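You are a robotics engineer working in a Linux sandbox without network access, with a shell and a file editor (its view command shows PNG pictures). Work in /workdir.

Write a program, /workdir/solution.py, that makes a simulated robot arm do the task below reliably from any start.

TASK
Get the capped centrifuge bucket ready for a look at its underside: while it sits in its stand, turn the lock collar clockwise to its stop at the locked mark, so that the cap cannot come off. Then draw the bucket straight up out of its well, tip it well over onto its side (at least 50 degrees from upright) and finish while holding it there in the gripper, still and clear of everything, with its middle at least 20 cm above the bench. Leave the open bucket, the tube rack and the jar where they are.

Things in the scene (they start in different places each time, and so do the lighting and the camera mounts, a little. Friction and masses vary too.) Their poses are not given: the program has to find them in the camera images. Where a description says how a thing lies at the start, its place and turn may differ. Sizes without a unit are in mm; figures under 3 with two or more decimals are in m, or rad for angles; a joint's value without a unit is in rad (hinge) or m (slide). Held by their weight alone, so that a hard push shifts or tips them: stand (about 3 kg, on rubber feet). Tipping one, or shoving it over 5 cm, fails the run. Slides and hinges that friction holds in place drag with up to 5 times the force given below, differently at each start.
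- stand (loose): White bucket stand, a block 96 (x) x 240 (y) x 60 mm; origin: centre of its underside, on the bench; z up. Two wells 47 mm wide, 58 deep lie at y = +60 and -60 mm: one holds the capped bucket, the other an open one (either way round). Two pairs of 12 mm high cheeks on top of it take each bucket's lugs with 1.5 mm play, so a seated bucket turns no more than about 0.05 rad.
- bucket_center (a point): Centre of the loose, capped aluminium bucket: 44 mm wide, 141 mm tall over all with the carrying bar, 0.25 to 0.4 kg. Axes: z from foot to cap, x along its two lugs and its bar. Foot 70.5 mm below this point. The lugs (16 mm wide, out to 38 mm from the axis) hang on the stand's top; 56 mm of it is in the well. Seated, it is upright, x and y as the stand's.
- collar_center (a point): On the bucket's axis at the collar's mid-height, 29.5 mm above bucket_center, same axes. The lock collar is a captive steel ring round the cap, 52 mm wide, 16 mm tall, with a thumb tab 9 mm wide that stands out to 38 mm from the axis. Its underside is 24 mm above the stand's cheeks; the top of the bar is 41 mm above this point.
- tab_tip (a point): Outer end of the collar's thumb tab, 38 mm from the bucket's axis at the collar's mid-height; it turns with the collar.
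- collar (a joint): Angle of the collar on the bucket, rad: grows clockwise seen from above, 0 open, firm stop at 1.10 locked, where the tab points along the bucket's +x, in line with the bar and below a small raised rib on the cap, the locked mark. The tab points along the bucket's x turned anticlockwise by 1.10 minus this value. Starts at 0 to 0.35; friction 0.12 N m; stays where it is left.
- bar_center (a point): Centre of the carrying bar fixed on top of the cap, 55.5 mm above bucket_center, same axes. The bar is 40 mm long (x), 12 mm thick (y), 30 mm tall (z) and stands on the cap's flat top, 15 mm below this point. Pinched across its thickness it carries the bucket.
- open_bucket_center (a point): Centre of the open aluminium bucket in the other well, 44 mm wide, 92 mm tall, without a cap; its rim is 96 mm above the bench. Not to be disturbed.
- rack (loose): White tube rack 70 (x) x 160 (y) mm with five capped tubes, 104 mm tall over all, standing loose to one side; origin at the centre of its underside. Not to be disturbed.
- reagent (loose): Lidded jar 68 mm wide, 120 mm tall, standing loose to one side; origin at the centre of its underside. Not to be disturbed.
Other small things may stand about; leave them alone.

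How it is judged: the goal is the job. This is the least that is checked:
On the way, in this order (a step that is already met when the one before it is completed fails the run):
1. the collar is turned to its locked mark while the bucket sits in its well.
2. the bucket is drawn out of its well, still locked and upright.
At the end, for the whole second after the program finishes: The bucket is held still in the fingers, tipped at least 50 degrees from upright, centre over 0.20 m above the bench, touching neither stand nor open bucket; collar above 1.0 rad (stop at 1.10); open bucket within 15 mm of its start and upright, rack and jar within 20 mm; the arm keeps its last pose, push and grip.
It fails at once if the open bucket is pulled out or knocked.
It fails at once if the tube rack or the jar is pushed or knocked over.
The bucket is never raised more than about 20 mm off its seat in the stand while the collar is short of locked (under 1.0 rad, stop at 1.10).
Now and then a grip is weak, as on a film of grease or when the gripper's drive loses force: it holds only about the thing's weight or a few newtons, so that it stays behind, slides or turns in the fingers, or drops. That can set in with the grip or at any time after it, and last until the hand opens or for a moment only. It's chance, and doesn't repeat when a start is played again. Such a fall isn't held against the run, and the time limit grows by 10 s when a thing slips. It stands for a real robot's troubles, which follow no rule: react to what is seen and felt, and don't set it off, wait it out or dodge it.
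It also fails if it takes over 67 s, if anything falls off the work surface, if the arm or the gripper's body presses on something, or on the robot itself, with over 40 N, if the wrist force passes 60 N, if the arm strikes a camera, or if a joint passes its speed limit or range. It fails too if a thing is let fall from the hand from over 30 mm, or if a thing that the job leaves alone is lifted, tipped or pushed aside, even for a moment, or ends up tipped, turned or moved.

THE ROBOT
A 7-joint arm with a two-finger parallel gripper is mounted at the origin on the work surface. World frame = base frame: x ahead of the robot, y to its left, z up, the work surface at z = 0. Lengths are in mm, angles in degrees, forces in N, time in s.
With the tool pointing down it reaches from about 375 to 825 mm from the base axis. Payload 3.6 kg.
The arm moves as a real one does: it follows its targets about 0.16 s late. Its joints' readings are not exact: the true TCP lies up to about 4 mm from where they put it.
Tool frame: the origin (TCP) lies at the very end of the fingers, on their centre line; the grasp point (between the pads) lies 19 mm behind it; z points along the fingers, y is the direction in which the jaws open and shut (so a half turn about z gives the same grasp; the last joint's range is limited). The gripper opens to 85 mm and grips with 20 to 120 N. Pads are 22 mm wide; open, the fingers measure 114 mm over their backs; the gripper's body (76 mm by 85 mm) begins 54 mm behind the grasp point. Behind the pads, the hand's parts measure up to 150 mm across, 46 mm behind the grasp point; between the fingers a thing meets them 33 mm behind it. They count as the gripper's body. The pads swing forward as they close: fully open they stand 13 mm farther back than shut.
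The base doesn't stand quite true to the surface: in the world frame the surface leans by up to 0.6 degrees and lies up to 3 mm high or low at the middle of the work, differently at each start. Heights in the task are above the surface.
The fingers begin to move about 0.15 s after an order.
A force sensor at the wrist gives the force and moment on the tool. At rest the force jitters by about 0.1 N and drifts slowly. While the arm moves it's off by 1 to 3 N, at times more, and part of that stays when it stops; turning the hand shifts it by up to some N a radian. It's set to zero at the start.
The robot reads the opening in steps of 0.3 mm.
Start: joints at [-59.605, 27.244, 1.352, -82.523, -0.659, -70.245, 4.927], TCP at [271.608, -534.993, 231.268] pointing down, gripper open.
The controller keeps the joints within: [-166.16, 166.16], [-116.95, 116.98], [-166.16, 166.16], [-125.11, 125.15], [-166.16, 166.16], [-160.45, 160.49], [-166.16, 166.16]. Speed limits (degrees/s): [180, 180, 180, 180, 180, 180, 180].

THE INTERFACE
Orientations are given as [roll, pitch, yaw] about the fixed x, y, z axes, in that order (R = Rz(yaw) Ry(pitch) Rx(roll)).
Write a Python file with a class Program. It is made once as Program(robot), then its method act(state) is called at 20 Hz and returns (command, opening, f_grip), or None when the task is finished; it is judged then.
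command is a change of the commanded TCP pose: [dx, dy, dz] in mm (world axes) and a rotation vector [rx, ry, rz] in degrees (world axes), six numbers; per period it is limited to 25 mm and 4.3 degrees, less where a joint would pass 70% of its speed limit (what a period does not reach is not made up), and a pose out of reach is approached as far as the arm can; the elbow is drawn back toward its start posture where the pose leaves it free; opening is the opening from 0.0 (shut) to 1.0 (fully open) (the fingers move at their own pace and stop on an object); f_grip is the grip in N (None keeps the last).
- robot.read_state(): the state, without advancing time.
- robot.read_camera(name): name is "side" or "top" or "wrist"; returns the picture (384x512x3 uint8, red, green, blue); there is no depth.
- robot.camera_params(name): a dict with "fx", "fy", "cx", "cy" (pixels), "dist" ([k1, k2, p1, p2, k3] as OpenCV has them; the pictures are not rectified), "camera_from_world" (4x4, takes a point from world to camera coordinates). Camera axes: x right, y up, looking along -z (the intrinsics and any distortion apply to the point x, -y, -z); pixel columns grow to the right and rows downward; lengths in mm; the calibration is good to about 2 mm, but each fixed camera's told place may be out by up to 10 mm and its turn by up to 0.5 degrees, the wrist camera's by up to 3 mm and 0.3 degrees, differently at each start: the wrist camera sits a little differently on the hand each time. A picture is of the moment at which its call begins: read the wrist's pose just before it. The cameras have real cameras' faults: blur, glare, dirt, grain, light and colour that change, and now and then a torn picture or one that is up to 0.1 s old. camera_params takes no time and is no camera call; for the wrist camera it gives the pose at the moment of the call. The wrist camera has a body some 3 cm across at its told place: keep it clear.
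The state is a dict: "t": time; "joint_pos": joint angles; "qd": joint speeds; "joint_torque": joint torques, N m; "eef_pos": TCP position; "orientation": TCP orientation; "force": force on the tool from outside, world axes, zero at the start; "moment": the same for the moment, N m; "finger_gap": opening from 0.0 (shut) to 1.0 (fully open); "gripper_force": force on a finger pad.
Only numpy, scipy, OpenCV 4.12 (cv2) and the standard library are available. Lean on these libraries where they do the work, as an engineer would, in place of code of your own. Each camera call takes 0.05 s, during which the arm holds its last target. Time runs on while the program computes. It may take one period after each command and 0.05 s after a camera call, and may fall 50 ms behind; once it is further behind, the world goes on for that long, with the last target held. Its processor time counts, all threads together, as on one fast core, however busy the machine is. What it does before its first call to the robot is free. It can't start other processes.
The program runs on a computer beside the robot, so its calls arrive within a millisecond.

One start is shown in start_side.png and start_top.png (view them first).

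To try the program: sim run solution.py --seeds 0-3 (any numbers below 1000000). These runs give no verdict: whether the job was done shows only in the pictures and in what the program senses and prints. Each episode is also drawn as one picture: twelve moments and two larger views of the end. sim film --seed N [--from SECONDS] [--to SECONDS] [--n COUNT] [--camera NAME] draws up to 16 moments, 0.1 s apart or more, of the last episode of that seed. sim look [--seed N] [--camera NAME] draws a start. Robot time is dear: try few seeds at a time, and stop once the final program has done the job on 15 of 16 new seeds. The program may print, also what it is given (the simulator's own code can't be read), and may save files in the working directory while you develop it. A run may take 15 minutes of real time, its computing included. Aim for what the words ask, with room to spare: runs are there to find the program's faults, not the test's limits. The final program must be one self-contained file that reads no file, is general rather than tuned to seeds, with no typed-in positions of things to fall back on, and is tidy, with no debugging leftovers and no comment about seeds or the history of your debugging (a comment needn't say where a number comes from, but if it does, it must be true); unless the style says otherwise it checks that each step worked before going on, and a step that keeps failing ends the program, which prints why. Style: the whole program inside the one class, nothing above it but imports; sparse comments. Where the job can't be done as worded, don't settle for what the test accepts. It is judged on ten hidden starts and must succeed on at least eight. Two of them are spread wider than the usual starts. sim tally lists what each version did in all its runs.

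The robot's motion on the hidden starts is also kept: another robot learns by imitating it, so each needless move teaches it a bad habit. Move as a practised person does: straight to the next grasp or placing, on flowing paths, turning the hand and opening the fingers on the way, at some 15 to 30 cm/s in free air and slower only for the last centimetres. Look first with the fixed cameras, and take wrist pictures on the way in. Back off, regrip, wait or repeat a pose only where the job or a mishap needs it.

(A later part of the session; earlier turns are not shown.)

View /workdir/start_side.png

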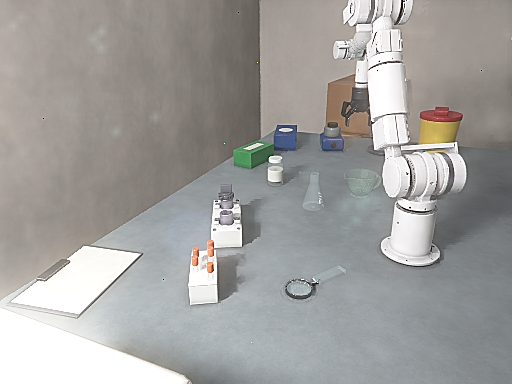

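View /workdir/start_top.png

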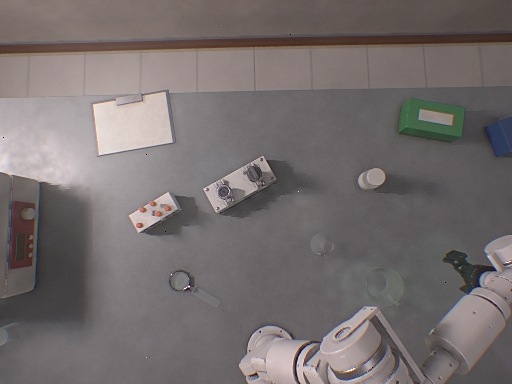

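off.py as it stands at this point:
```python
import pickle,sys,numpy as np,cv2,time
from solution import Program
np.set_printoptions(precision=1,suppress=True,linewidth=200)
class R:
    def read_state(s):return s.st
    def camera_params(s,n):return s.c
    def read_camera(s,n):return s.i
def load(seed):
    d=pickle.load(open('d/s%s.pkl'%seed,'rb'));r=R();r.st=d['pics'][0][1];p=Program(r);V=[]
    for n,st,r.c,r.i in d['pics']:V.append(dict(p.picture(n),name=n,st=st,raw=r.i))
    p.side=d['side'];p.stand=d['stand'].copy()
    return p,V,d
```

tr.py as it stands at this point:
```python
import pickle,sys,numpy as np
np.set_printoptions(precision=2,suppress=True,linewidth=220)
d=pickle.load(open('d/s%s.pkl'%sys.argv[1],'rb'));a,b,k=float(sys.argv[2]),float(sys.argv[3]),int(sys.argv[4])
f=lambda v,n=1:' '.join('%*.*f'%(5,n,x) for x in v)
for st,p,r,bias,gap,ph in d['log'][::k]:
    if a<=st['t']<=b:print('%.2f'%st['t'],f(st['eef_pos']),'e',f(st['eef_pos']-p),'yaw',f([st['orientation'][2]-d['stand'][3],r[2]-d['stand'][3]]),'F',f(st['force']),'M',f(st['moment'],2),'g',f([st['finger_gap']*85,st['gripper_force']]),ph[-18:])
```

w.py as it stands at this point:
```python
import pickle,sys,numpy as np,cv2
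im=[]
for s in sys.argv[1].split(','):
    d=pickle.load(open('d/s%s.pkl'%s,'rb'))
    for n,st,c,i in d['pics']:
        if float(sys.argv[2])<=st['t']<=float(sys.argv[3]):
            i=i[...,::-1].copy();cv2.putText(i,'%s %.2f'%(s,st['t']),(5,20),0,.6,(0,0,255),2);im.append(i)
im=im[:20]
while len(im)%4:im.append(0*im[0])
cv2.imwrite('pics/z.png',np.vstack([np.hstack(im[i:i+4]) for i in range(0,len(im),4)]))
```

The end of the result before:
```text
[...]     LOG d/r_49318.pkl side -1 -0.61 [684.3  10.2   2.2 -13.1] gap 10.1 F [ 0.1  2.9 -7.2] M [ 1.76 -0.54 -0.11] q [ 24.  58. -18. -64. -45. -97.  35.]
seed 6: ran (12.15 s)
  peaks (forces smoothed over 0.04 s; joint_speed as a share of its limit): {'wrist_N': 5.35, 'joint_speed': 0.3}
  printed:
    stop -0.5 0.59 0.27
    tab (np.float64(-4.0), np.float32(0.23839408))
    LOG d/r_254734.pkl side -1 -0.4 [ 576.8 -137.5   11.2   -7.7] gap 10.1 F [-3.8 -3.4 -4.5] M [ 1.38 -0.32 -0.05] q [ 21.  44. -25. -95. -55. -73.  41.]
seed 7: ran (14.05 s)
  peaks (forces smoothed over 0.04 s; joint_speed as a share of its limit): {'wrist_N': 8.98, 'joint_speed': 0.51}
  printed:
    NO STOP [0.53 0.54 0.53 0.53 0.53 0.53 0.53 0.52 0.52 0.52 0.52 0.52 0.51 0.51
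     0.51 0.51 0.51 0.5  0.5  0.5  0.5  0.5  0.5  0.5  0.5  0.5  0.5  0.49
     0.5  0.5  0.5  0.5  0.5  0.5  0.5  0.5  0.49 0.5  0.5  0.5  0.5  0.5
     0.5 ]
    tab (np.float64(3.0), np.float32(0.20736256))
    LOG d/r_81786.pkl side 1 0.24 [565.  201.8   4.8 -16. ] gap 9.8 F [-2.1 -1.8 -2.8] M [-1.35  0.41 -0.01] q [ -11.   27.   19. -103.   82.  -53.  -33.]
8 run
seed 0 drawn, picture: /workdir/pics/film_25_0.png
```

```bash
cd /workdir; cat > t5.py <<'E'
from off import *
for s in sys.argv[1].split(','):
    p,V,d=load(s);it=iter(V);p.picture=lambda n:next(it);p.survey();print('seed',s,p.stand,round(p.votes,2))
    for v in V[2:-5]:
        pose,n,cov=p.fit_edges(v,p.match_stand(v),(4,2.5,2),.2)
        sc=p.tab_scores(v,pose)
        p.picture=lambda n:v;p.state=v['st'];p.pos=v['st']['eef_pos'];p.look()
        print(' ',round(v['st']['t'],2),v['st']['eef_pos'][2].round(),round(v['st']['orientation'][2]-pose[3]),pose,n,cov is not None and np.sqrt(np.diag(cov))*3,p.tab_angles[sc.argmax()],sc.max().round(2),p.stand)
E
python3 t5.py 0,1,2,6,7; python3 tr.py 1 3.8 5.6 2;python3 tr.py 7 4 10 3;  python3 w.py 0,1,6,7 2.9 4.4
```

View /workdir/pics/z.png

```text
seed 0 [552.6  61.1   0.  -28. ] 0.2
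  2.3 234.0 36 [541.5  56.    2.5 -26.1] 33 [2.8 1.3 2.9 1.4] 47.0 0.09 [552.6  61.1   0.  -28. ]
  2.5 231.0 44 [542.8  55.6   5.1 -28. ] 92 [1.1 0.6 2.2 0.3] -14.0 0.15 [542.8  55.6   5.1 -28. ]
  2.7 224.0 47 [545.4  56.    9.1 -28. ] 116 [0.6 0.5 1.1 0.3] -13.0 0.21 [544.9  55.9   8.6 -28. ]
  2.9 211.0 49 [545.6  56.2   9.9 -28. ] 104 [0.6 0.6 1.4 0.3] -6.0 0.17 [545.2  56.1   9.2 -28. ]
  3.1 191.0 51 [544.1  56.2   7.5 -28.3] 101 [0.6 0.5 1.2 0.3] 59.0 0.27 [544.9  56.1   8.7 -28. ]
  3.3 170.0 55 [544.8  55.3   8.9 -28.3] 75 [0.9 0.6 2.1 0.3] 61.0 0.3 [544.9  55.9   8.6 -28.1]
  3.5 151.0 58 [546.9  54.3  14.  -28.2] 75 [0.9 0.6 1.8 0.4] -2.0 0.2 [545.   55.8   9.  -28.1]
  3.7 136.0 60 [546.6  54.6  12.4 -28.3] 68 [0.9 0.6 1.8 0.4] -1.0 0.17 [545.2  55.7   9.4 -28.2]
  4.75 106.0 61 [547.7  53.1  13.4 -27.8] 39 [1.4 0.9 2.6 0.5] 53.0 0.17 [545.2  55.7   9.4 -28.2]
  5.0 106.0 59 [548.   53.4  13.5 -27.8] 38 [1.6 1.2 3.1 0.6] 50.0 0.17 [545.2  55.7   9.4 -28.2]
  5.25 106.0 48 [548.9  57.6   7.5 -27.4] 23 [1.1 0.9 1.2 0.5] 4.0 0.18 [545.2  55.7   9.4 -28.2]
  5.5 106.0 37 [547.2  53.4  12.3 -28.2] 48 [0.7 0.5 1.  0.4] 11.0 0.32 [545.4  55.4   9.9 -28.2]
  5.75 106.0 25 [547.9  58.1   7.6 -27.6] 40 [2.9 1.7 2.6 0.6] -4.0 0.29 [545.4  55.4   9.9 -28.2]
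  6.0 106.0 13 [548.2  57.6   7.7 -28.4] 34 [4.5 2.6 4.4 0.6] -10.0 0.33 [545.4  55.4   9.9 -28.2]
  7.1 121.0 -3 [547.9  59.8   8.9 -27.8] 49 [1.5 0.7 1.5 0.6] -8.0 0.33 [545.4  55.6   9.5 -28.2]
  7.15 124.0 -3 [548.9  60.1  10.  -28. ] 52 [1.8 0.9 2.  0.6] -10.0 0.28 [545.3  55.8   9.2 -28.2]
  7.85 130.0 -3 [549.4  60.4  11.  -28. ] 51 [1.6 0.8 1.7 0.5] -1.0 0.01 [545.3  55.9   9.  -28.2]
seed 1 [606.3 139.4  -0.   25.7] 0.59
  2.6 233.0 31 [603.4 128.6  18.   27.2] 48 [3.1 1.5 6.2 1.2] -15.0 0.0 [603.4 128.6  18.   27.2]
  2.8 229.0 39 [607.2 135.6  18.5  27. ] 49 [0.8 1.1 2.5 0.5] -15.0 0.0 [607.2 130.5  14.9  26.1]
  3.0 224.0 42 [610.  130.9   7.5  26.1] 53 [0.7 1.2 2.4 0.5] 47.0 0.13 [609.7 130.6   8.6  26.1]
  3.2 213.0 44 [612.6 123.9   2.3  25. ] 144 [0.4 0.5 1.2 0.3] 57.0 0.54 [610.4 129.1   6.3  25.9]
  3.4 196.0 44 [612.6 123.3   1.9  25.3] 92 [0.6 0.5 1.1 0.4] 56.0 0.43 [611.7 126.5   3.1  25.6]
  3.6 175.0 47 [614.1 123.8  -1.9  26.4] 85 [0.6 0.7 1.2 0.4] 56.0 0.35 [612.7 124.5   1.5  25.4]
  3.8 159.0 53 [613.5 123.1   2.3  25.1] 50 [2.  1.  4.7 0.6] 39.0 0.72 [612.8 123.8   1.6  25.3]
  4.0 144.0 57 [614.4 123.3   4.8  25.2] 54 [1.7 0.9 4.  0.5] 41.0 0.21 [612.9 123.6   1.7  25.2]
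  5.15 111.0 62 [614.5 123.5   3.5  25.5] 21 [3.1 2.2 6.2 0.8] 43.0 0.48 [612.9 123.6   1.7  25.2]
  5.4 111.0 59 [614.9 124.    3.8  25.8] 21 [3.7 2.4 7.3 0.8] 40.0 0.51 [612.9 123.6   1.7  25.2]
  6.05 122.0 37 [613.7 124.6   0.6  26. ] 70 [0.7 0.5 0.8 0.4] 62.0 0.46 [613.  123.7   1.2  25.3]
  6.1 125.0 33 [613.5 124.7   0.2  25.8] 70 [0.7 0.5 0.8 0.4] 32.0 0.42 [613.1 123.9   0.8  25.5]
  6.8 133.0 -1 [613.  125.8   0.2  25.5] 97 [0.5 0.4 0.6 0.3] 61.0 0.35 [613.1 124.3   0.5  25.5]
seed 2 [646.1 -59.8   0.  -23.6] 0.49
  2.1 235.0 34 [634.8 -63.5  -2.1 -23.4] 115 [0.5 0.7 2.  0.3] -15.0 0.0 [634.8 -63.5  -2.1 -23.4]
  2.3 231.0 41 [636.  -64.3   1.6 -24.1] 102 [0.5 0.5 1.3 0.3] 9.0 0.13 [635.6 -63.9   0.8 -23.9]
  2.5 224.0 44 [636.  -64.    2.4 -23.9] 112 [0.6 0.5 1.2 0.3] 53.0 0.41 [635.8 -64.    1.6 -23.9]
  2.7 211.0 50 [636.4 -63.8   3.3 -24.2] 104 [0.6 0.5 1.3 0.3] 54.0 0.45 [635.9 -64.    2.1 -24. ]
  2.9 189.0 53 [635.6 -64.3   2.3 -24.2] 96 [0.7 0.5 1.7 0.3] 54.0 0.49 [635.9 -64.1   2.2 -24. ]
  3.1 168.0 53 [635.2 -64.2   1.3 -24.1] 81 [0.9 0.6 1.9 0.4] 53.0 0.32 [635.8 -64.1   2.1 -24.1]
  3.3 148.0 54 [636.  -64.7   3.1 -24.2] 67 [1.  0.6 2.2 0.4] 55.0 0.22 [635.8 -64.2   2.1 -24.1]
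  3.5 133.0 53 [637.7 -65.6   6.8 -23.9] 62 [2.  1.2 4.5 0.5] 42.0 0.32 [635.8 -64.3   2.2 -24.1]
  4.6 100.0 54 [636.3 -64.6   2.6 -24. ] 49 [0.9 0.5 1.7 0.4] 42.0 0.28 [635.8 -64.3   2.3 -24.1]
  4.85 100.0 51 [637.4 -66.   -1.4 -23.8] 24 [0.8 0.8 1.2 0.5] -1.0 0.12 [635.8 -64.3   2.3 -24.1]
  5.1 100.0 41 [636.2 -64.2   2.2 -23.8] 46 [0.8 0.5 1.5 0.5] 30.0 0.22 [635.9 -64.3   2.3 -24.1]
  5.35 100.0 29 [635.9 -63.4  -0.3 -23.5] 57 [0.8 0.5 0.6 0.5] 25.0 0.26 [635.8 -64.2   2.  -24. ]
  5.6 100.0 18 [632.9 -60.8   0.2 -24.4] 57 [1.  0.5 0.6 0.5] 0.0 0.17 [635.7 -64.1   1.8 -24.1]
  5.85 100.0 6 [636.1 -62.8   0.8 -24.2] 47 [0.8 0.8 1.2 0.4] 8.0 0.16 [635.8 -64.1   1.8 -24.1]
  6.8 113.0 -3 [635.  -61.6  -0.5 -23.9] 76 [0.6 0.4 0.6 0.3] -13.0 0.25 [635.7 -63.9   1.5 -24.1]
  6.85 117.0 -3 [634.9 -61.3  -0.  -23.9] 75 [0.6 0.4 0.6 0.3] -14.0 0.27 [635.6 -63.8   1.3 -24.1]
  7.55 123.0 -3 [634.8 -61.5  -0.4 -23.9] 85 [0.5 0.4 0.6 0.3] -13.0 0.23 [635.5 -63.7   1.1 -24.1]
seed 6 [ 570.9 -137.6    0.    -6.7] -0.4
  1.4 237.0 5 [ 567.1 -159.8   -2.4   -7. ] 43 [1.  2.  6.8 0.8] 55.0 0.31 [ 570.9 -137.6    0.    -6.7]
  1.6 236.0 19 [ 568.9 -153.1    3.7   -6.9] 59 [0.8 1.8 3.6 0.5] 48.0 0.56 [ 568.9 -153.1    3.7   -6.9]
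  1.8 230.0 32 [ 571.6 -137.5    4.2   -7. ] 97 [0.7 0.7 2.7 0.4] 59.0 0.53 [ 570.8 -139.8    2.3   -7. ]
  2.0 217.0 43 [ 571.5 -134.9   -2.3   -5.8] 79 [0.9 0.7 2.6 0.4] 57.0 0.43 [ 571.3 -137.3    1.4   -6.7]
  2.2 194.0 55 [ 570.9 -139.9    1.9   -7.7] 85 [0.8 0.6 1.7 0.3] 60.0 0.47 [ 571.5 -138.4    2.7   -7.1]
  2.4 168.0 58 [ 571.9 -139.7    3.8   -7.1] 42 [1.6 0.6 1.4 0.7] -5.0 0.24 [ 571.5 -138.4    2.7   -7.1]
  2.6 146.0 59 [ 575.1 -136.2   11.3   -7.4] 50 [3.2 2.8 5.9 0.9] -1.0 0.23 [ 571.7 -138.7    4.    -7.2]
  2.8 130.0 60 [ 576.2 -135.7   11.4   -7.8] 62 [2.  1.8 3.5 0.4] 61.0 0.27 [ 572.  -138.7    4.7   -7.2]
  3.85 99.0 60 [ 569.1 -146.9    1.4   -7.8] 48 [2.1 1.9 3.1 0.4] 33.0 0.3 [ 572.  -138.9    4.7   -7.3]
  4.1 99.0 56 [ 574.  -142.8    8.5   -7.4] 31 [3.1 2.6 4.6 0.7] 22.0 0.34 [ 572.  -138.9    4.7   -7.3]
  4.35 99.0 46 [ 576.  -135.8   10.2   -7.4] 44 [2.4 1.8 3.1 0.7] -4.0 0.27 [ 572.  -138.9    4.7   -7.3]
  4.6 99.0 36 [ 577.9 -136.2   10.5   -8.9] 41 [2.4 1.4 3.1 0.6] -7.0 0.3 [ 572.  -138.9    4.7   -7.3]
  4.85 99.0 22 [ 575.  -137.2    8.5   -6.9] 40 [2.3 1.2 3.  0.7] -1.0 0.37 [ 572.  -138.9    4.7   -7.3]
  5.1 99.0 11 [ 576.9 -136.6   12.2   -7.5] 42 [2.8 1.  3.9 0.8] 9.0 0.32 [ 572.  -138.9    4.7   -7.3]
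  6.45 113.0 -2 [ 576.8 -137.5   11.2   -7.7] 50 [2.  0.5 3.  0.5] -4.0 0.24 [ 572.4 -138.5    5.5   -7.3]
  6.5 117.0 -3 [ 592.1 -141.5    0.7   -6.9] 29 [2.9 0.8 5.9 0.9] -15.0 0.08 [ 572.4 -138.5    5.5   -7.3]
  7.2 122.0 -2 [ 576.4 -137.4   13.1   -7.3] 49 [2.4 0.5 3.2 0.8] -12.0 0.08 [ 572.8 -138.2    6.3   -7.3]
seed 7 [564.6 201.6   0.  -15.7] 0.24
  2.75 233.0 40 [566.  201.1  11.8 -15.6] 83 [1.8 0.6 5.3 0.4] -15.0 0.0 [566.  201.1  11.8 -15.6]
  2.95 229.0 45 [565.  200.6   7.8 -16.1] 97 [0.6 0.5 1.3 0.3] -9.0 0.19 [565.  200.8   8.2 -15.8]
  3.15 223.0 44 [565.9 206.3   5.2 -15.9] 82 [1.  0.7 2.  0.4] 2.0 0.11 [565.  201.1   7.9 -15.8]
  3.35 211.0 44 [566.5 207.8   6.2 -15.5] 79 [1.2 1.  2.2 0.4] -12.0 0.03 [564.9 203.9   4.9 -15.7]
  3.55 191.0 49 [563.7 200.6   6.2 -16.3] 103 [0.7 0.4 1.2 0.4] 1.0 0.28 [564.5 201.1   6.8 -15.9]
  3.75 168.0 53 [565.8 200.1   6.  -15.5] 74 [1.  0.6 2.5 0.4] 7.0 0.25 [564.8 200.9   6.6 -15.9]
  3.95 151.0 57 [565.5 199.8  10.6 -16.1] 65 [1.  0.4 2.1 0.4] 12.0 0.3 [564.8 200.7   7.1 -15.9]
  4.15 135.0 58 [567.1 199.4  13.3 -15.9] 61 [1.1 0.5 2.1 0.5] 16.0 0.33 [564.9 200.6   7.6 -16. ]
  5.2 105.0 48 [564.8 200.7   6.  -15.8] 58 [0.7 0.4 0.9 0.4] 17.0 0.33 [564.8 200.7   6.9 -15.9]
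  5.45 105.0 46 [564.1 201.    5.1 -16.3] 58 [0.8 0.4 1.2 0.4] 12.0 0.33 [564.7 200.7   6.5 -16. ]
  5.7 105.0 35 [565.  201.    4.5 -15.3] 49 [1.  0.5 0.7 0.5] 6.0 0.21 [564.6 200.8   6.  -15.9]
  5.95 105.0 24 [565.1 201.2   4.4 -15.7] 60 [1.  0.4 0.6 0.4] 22.0 0.51 [564.6 200.9   5.6 -15.9]
  6.2 105.0 12 [546.8 207.3   4.3 -16.5] 36 [1.4 0.5 0.6 0.6] 0.0 0.35 [564.6 200.9   5.6 -15.9]
  8.35 115.0 -6 [565.  201.6   4.8 -16. ] 73 [0.6 0.5 0.8 0.3] -12.0 0.3 [564.6 201.    5.4 -15.9]
  8.4 119.0 -5 [564.9 202.    4.8 -15.9] 68 [0.7 0.6 0.9 0.3] 3.0 0.25 [564.7 201.1   5.3 -15.9]
  9.1 127.0 -3 [564.8 201.8   4.4 -15.9] 88 [0.5 0.3 0.5 0.3] -12.0 0.25 [564.7 201.2   5.1 -15.9]
3.90 587.0 182.3 150.2 e  -2.1   1.8  14.3 yaw  54.3  58.4 F  -3.3   7.6  -0.9 M  0.04  0.00  0.09 g  74.1   0.0 approach
4.00 589.1 180.3 144.0 e  -1.2   0.5  14.7 yaw  56.3  59.7 F  -3.0   7.6  -0.4 M  0.03  0.01  0.09 g  74.1   0.0 approach
4.15 591.1 178.3 134.8 e   0.4  -1.1  11.4 yaw  58.6  60.4 F  -2.4   7.1   0.6 M  0.04  0.01  0.09 g  74.1   0.0 approach
4.25 591.8 177.1 129.2 e   0.9  -2.2  10.3 yaw  59.5  60.7 F  -2.8   6.6  -0.3 M  0.04  0.01  0.09 g  74.1   0.0 approach
4.35 592.1 176.2 123.4 e   1.1  -3.0   8.3 yaw  60.1  60.9 F  -2.6   7.2   0.5 M  0.04  0.02  0.09 g  74.1   0.0 approach
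4.45 591.7 176.6 118.5 e   0.7  -2.6   6.4 yaw  60.5  60.9 F  -3.1   7.1   0.4 M  0.02  0.01  0.08 g  74.1   0.0 approach
4.55 591.0 178.7 114.7 e  -0.0  -0.5   2.9 yaw  60.8  60.9 F  -2.1   7.4   0.4 M  0.04  0.01  0.08 g  74.1   0.0 lock/close
4.65 590.1 180.5 112.0 e  -0.9   1.3   0.3 yaw  61.0  60.9 F  -2.4   6.8   0.3 M  0.04  0.01  0.08 g  74.1   0.0 lock/close
4.75 588.7 182.0 110.6 e  -2.4   2.8  -1.2 yaw  61.2  60.9 F  -2.7   7.5   0.2 M  0.04  0.01  0.09 g  68.4   0.0 lock/close
4.85 587.2 183.5 109.8 e  -3.9   4.3  -2.0 yaw  61.4  60.9 F  -2.8   7.5  -0.0 M  0.04  0.03  0.09 g  53.8   0.0 lock/close
4.95 590.1 184.6 110.9 e  -0.9   5.4  -0.8 yaw  61.1  60.9 F  -3.0   6.9   6.1 M  0.04  0.14 -0.02 g  38.9  41.6 lock/close
5.05 590.2 184.3 111.1 e  -0.8   5.2  -0.7 yaw  61.2  60.9 F  -3.0   8.0   3.8 M  0.15  0.13  0.05 g  38.3  49.7 lock/close
5.15 590.3 183.7 111.1 e  -0.7   4.5  -0.7 yaw  61.1  59.1 F  -2.7   9.2   4.2 M  0.41  0.19  0.03 g  38.3  49.8 lock
5.30 590.5 182.4 111.1 e  -0.5   3.2  -0.6 yaw  60.6  54.9 F  -2.7  10.4   4.7 M  0.72  0.16  0.10 g  38.3  50.0 lock
5.40 590.5 182.6 111.2 e  -0.5   3.4  -0.6 yaw  58.6  48.9 F  -3.3  12.1   5.1 M  1.11  0.31  0.45 g  38.3  50.0 lock
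5.55 591.2 183.6 112.2 e   0.2   4.4   0.4 yaw  53.0  56.6 F  -0.3  13.9   9.8 M  1.44  0.02 -0.05 g  35.1  49.1 lock
4.05 581.6 258.3 141.7 e   0.4  -0.7  13.5 yaw  57.6  58.7 F  -2.7   1.3  -1.1 M  0.02  0.08  0.05 g  74.1   0.0 approach
4.25 581.5 257.5 128.7 e   0.3  -1.2   9.6 yaw  58.4  55.8 F  -3.3   0.2  -0.9 M  0.01  0.08  0.05 g  74.1   0.0 approach
4.40 581.4 257.4 121.5 e   0.2  -1.1   9.3 yaw  56.4  51.3 F  -2.7  -0.2  -0.1 M  0.02  0.07  0.05 g  74.1   0.0 approach
4.55 580.8 257.5 114.1 e  -0.5  -0.9   7.2 yaw  52.5  49.1 F  -2.9   0.9   0.0 M  0.02  0.07  0.04 g  74.1   0.0 approach
4.70 580.1 257.5 107.9 e  -1.2  -0.9   3.4 yaw  49.6  48.5 F  -2.8   0.4   0.4 M  0.03  0.07  0.05 g  74.1   0.0 lock/close
4.85 579.3 257.5 103.9 e  -2.0  -1.0  -0.6 yaw  48.5  48.5 F  -3.3   0.7  -0.2 M  0.02  0.07  0.04 g  74.1   0.0 lock/close
5.00 580.0 258.9 104.0 e  -1.2   0.5  -0.5 yaw  48.4  48.5 F  -1.1  -1.6   1.8 M -0.23 -0.10  0.05 g  53.8   0.2 lock/close
5.15 580.2 258.7 104.7 e  -1.1   0.2   0.2 yaw  48.4  47.9 F  -2.9   0.2   3.2 M -0.03  0.06  0.05 g  49.4  52.3 lock
5.35 580.3 258.7 104.6 e  -1.0   0.3   0.1 yaw  47.8  42.5 F  -3.9   0.0   4.2 M  0.01  0.25  0.12 g  49.4  52.4 lock
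5.55 580.5 258.0 104.6 e  -0.7  -0.5   0.1 yaw  42.3  33.5 F  -5.7  -1.7   6.5 M -0.61  0.53  0.58 g  49.4  52.6 lock
5.70 580.5 258.0 104.6 e  -0.7  -0.5   0.1 yaw  35.8  24.5 F  -5.8  -2.1   6.4 M -0.53  0.73  0.58 g  49.4  52.7 lock
5.90 580.5 258.0 104.6 e  -0.7  -0.4   0.1 yaw  26.5  15.5 F  -6.4  -1.4   7.7 M -0.52  0.74  0.58 g  49.4  52.7 lock
6.10 580.4 258.0 104.6 e  -0.7  -0.4   0.1 yaw  16.9   6.5 F  -6.1  -1.8   7.9 M -0.51  0.74  0.57 g  49.4  52.7 lock
6.30 580.4 258.1 104.6 e  -0.8  -0.3   0.1 yaw   7.3   1.3 F  -6.2  -1.8   8.2 M -0.53  0.73  0.56 g  49.4  52.7 lock
6.45 580.4 258.2 104.6 e  -0.8  -0.3   0.1 yaw   2.8  -0.9 F  -4.9  -1.1   7.8 M -0.49  0.73  0.56 g  49.4  52.7 lock
6.60 580.4 258.2 104.6 e  -0.8  -0.2   0.1 yaw   0.0  -2.2 F  -4.8  -1.7   7.9 M -0.49  0.71  0.55 g  49.4  52.7 lock
6.75 580.4 258.2 104.6 e  -0.8  -0.2   0.1 yaw  -1.7  -3.6 F  -5.2  -1.7   7.5 M -0.48  0.72  0.55 g  49.4  52.7 lock
6.90 580.4 258.2 104.6 e  -0.8  -0.2   0.1 yaw  -3.1  -4.9 F  -4.9  -1.3   7.4 M -0.46  0.71  0.55 g  49.4  52.7 lock
7.05 580.4 258.2 104.6 e  -0.8  -0.2   0.1 yaw  -4.4  -6.3 F  -5.3  -1.1   7.8 M -0.46  0.72  0.54 g  49.4  52.7 lock
7.20 580.4 258.2 104.6 e  -0.8  -0.2   0.1 yaw  -5.8  -7.6 F  -4.9  -1.4   7.6 M -0.46  0.72  0.55 g  49.4  52.7 lock
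7.35 580.4 258.2 104.6 e  -0.8  -0.2   0.1 yaw  -7.1  -9.0 F  -4.3  -0.8   7.4 M -0.45  0.72  0.55 g  49.4  52.7 lock
7.50 580.4 258.2 104.6 e  -0.8  -0.2   0.1 yaw  -8.5 -10.3 F  -4.9  -1.3   7.4 M -0.45  0.71  0.54 g  49.4  52.7 lock
7.65 580.4 258.2 104.6 e  -0.8  -0.2   0.1 yaw  -9.8 -11.7 F  -4.3  -1.0   7.2 M -0.45  0.70  0.54 g  49.4  52.7 lock
7.80 580.4 258.2 104.6 e  -0.8  -0.2   0.1 yaw -11.2 -12.6 F  -4.4  -1.1   7.7 M -0.43  0.71  0.55 g  49.4  52.7 lock
7.95 580.4 258.2 104.6 e  -0.7  -0.2  -0.9 yaw -12.2 -12.1 F  -4.7  -1.2   7.6 M -0.43  0.71  0.54 g  49.4  52.7 take/move
8.10 580.9 259.6 103.8 e  -0.2   1.2 -11.9 yaw -12.5  -7.5 F  -1.1   1.4  -0.3 M  0.03  0.01  0.01 g  63.9   0.0 take/move
8.25 580.2 259.4 108.3 e  -1.0   1.0 -17.7 yaw  -9.2  -3.0 F  -0.8   0.2  -0.4 M  0.03  0.01  0.02 g  63.9   0.0 take/move
8.50 580.6 259.1 122.2 e  -0.6   0.7  -4.8 yaw  -3.3  -2.5 F  -1.2   1.2  -0.0 M  0.02  0.02  0.02 g  63.9   0.0 take/close
8.65 580.7 258.7 124.8 e  -0.5   0.3  -2.2 yaw  -2.8  -2.5 F  -1.0   1.2  -0.1 M  0.03  0.02  0.01 g  58.2   0.0 take/close
8.80 580.9 258.4 126.1 e  -0.3   0.0  -0.9 yaw  -2.8  -2.5 F  -1.3   0.9  -0.2 M  0.03  0.02  0.02 g  36.1   0.0 take/close
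8.95 581.0 258.2 126.6 e  -0.2  -0.2  -0.3 yaw  -2.8  -2.5 F  -1.1   0.4   0.1 M -0.01  0.02  0.02 g  13.3   0.0 take/close
9.10 580.8 257.9 126.9 e  -0.4  -0.5  -0.8 yaw  -2.8  -2.5 F  -1.1   0.7   0.0 M -0.03  0.01  0.11 g   9.8  98.5 take/move
9.30 580.7 258.0 127.1 e  -0.4  -0.4 -10.3 yaw  -2.8  -2.5 F  -1.0   0.6  -4.5 M -0.10 -0.03  0.11 g   9.8  97.8 take/move
9.45 580.4 258.0 133.4 e  -0.7  -0.4 -22.3 yaw  -2.8  -2.5 F  -2.1   0.6  -4.7 M -0.04  0.02  0.07 g   9.8  97.8 take/move
9.60 580.9 258.4 150.0 e  -0.3   0.0 -29.4 yaw  -2.8  -2.5 F  -1.3   2.5  -3.8 M  0.07 -0.03  0.02 g   9.8  97.8 take/move
9.75 581.1 258.6 172.2 e  -0.1   0.2 -32.4 yaw  -2.8  -2.5 F  -0.7   0.9  -4.7 M  0.04  0.01  0.02 g   9.8  97.9 take/move
9.90 581.1 258.6 196.9 e  -0.0   0.2 -31.3 yaw  -2.8  -2.5 F  -0.4   0.3  -3.8 M  0.04  0.02  0.02 g   9.8  97.9 take/move
```

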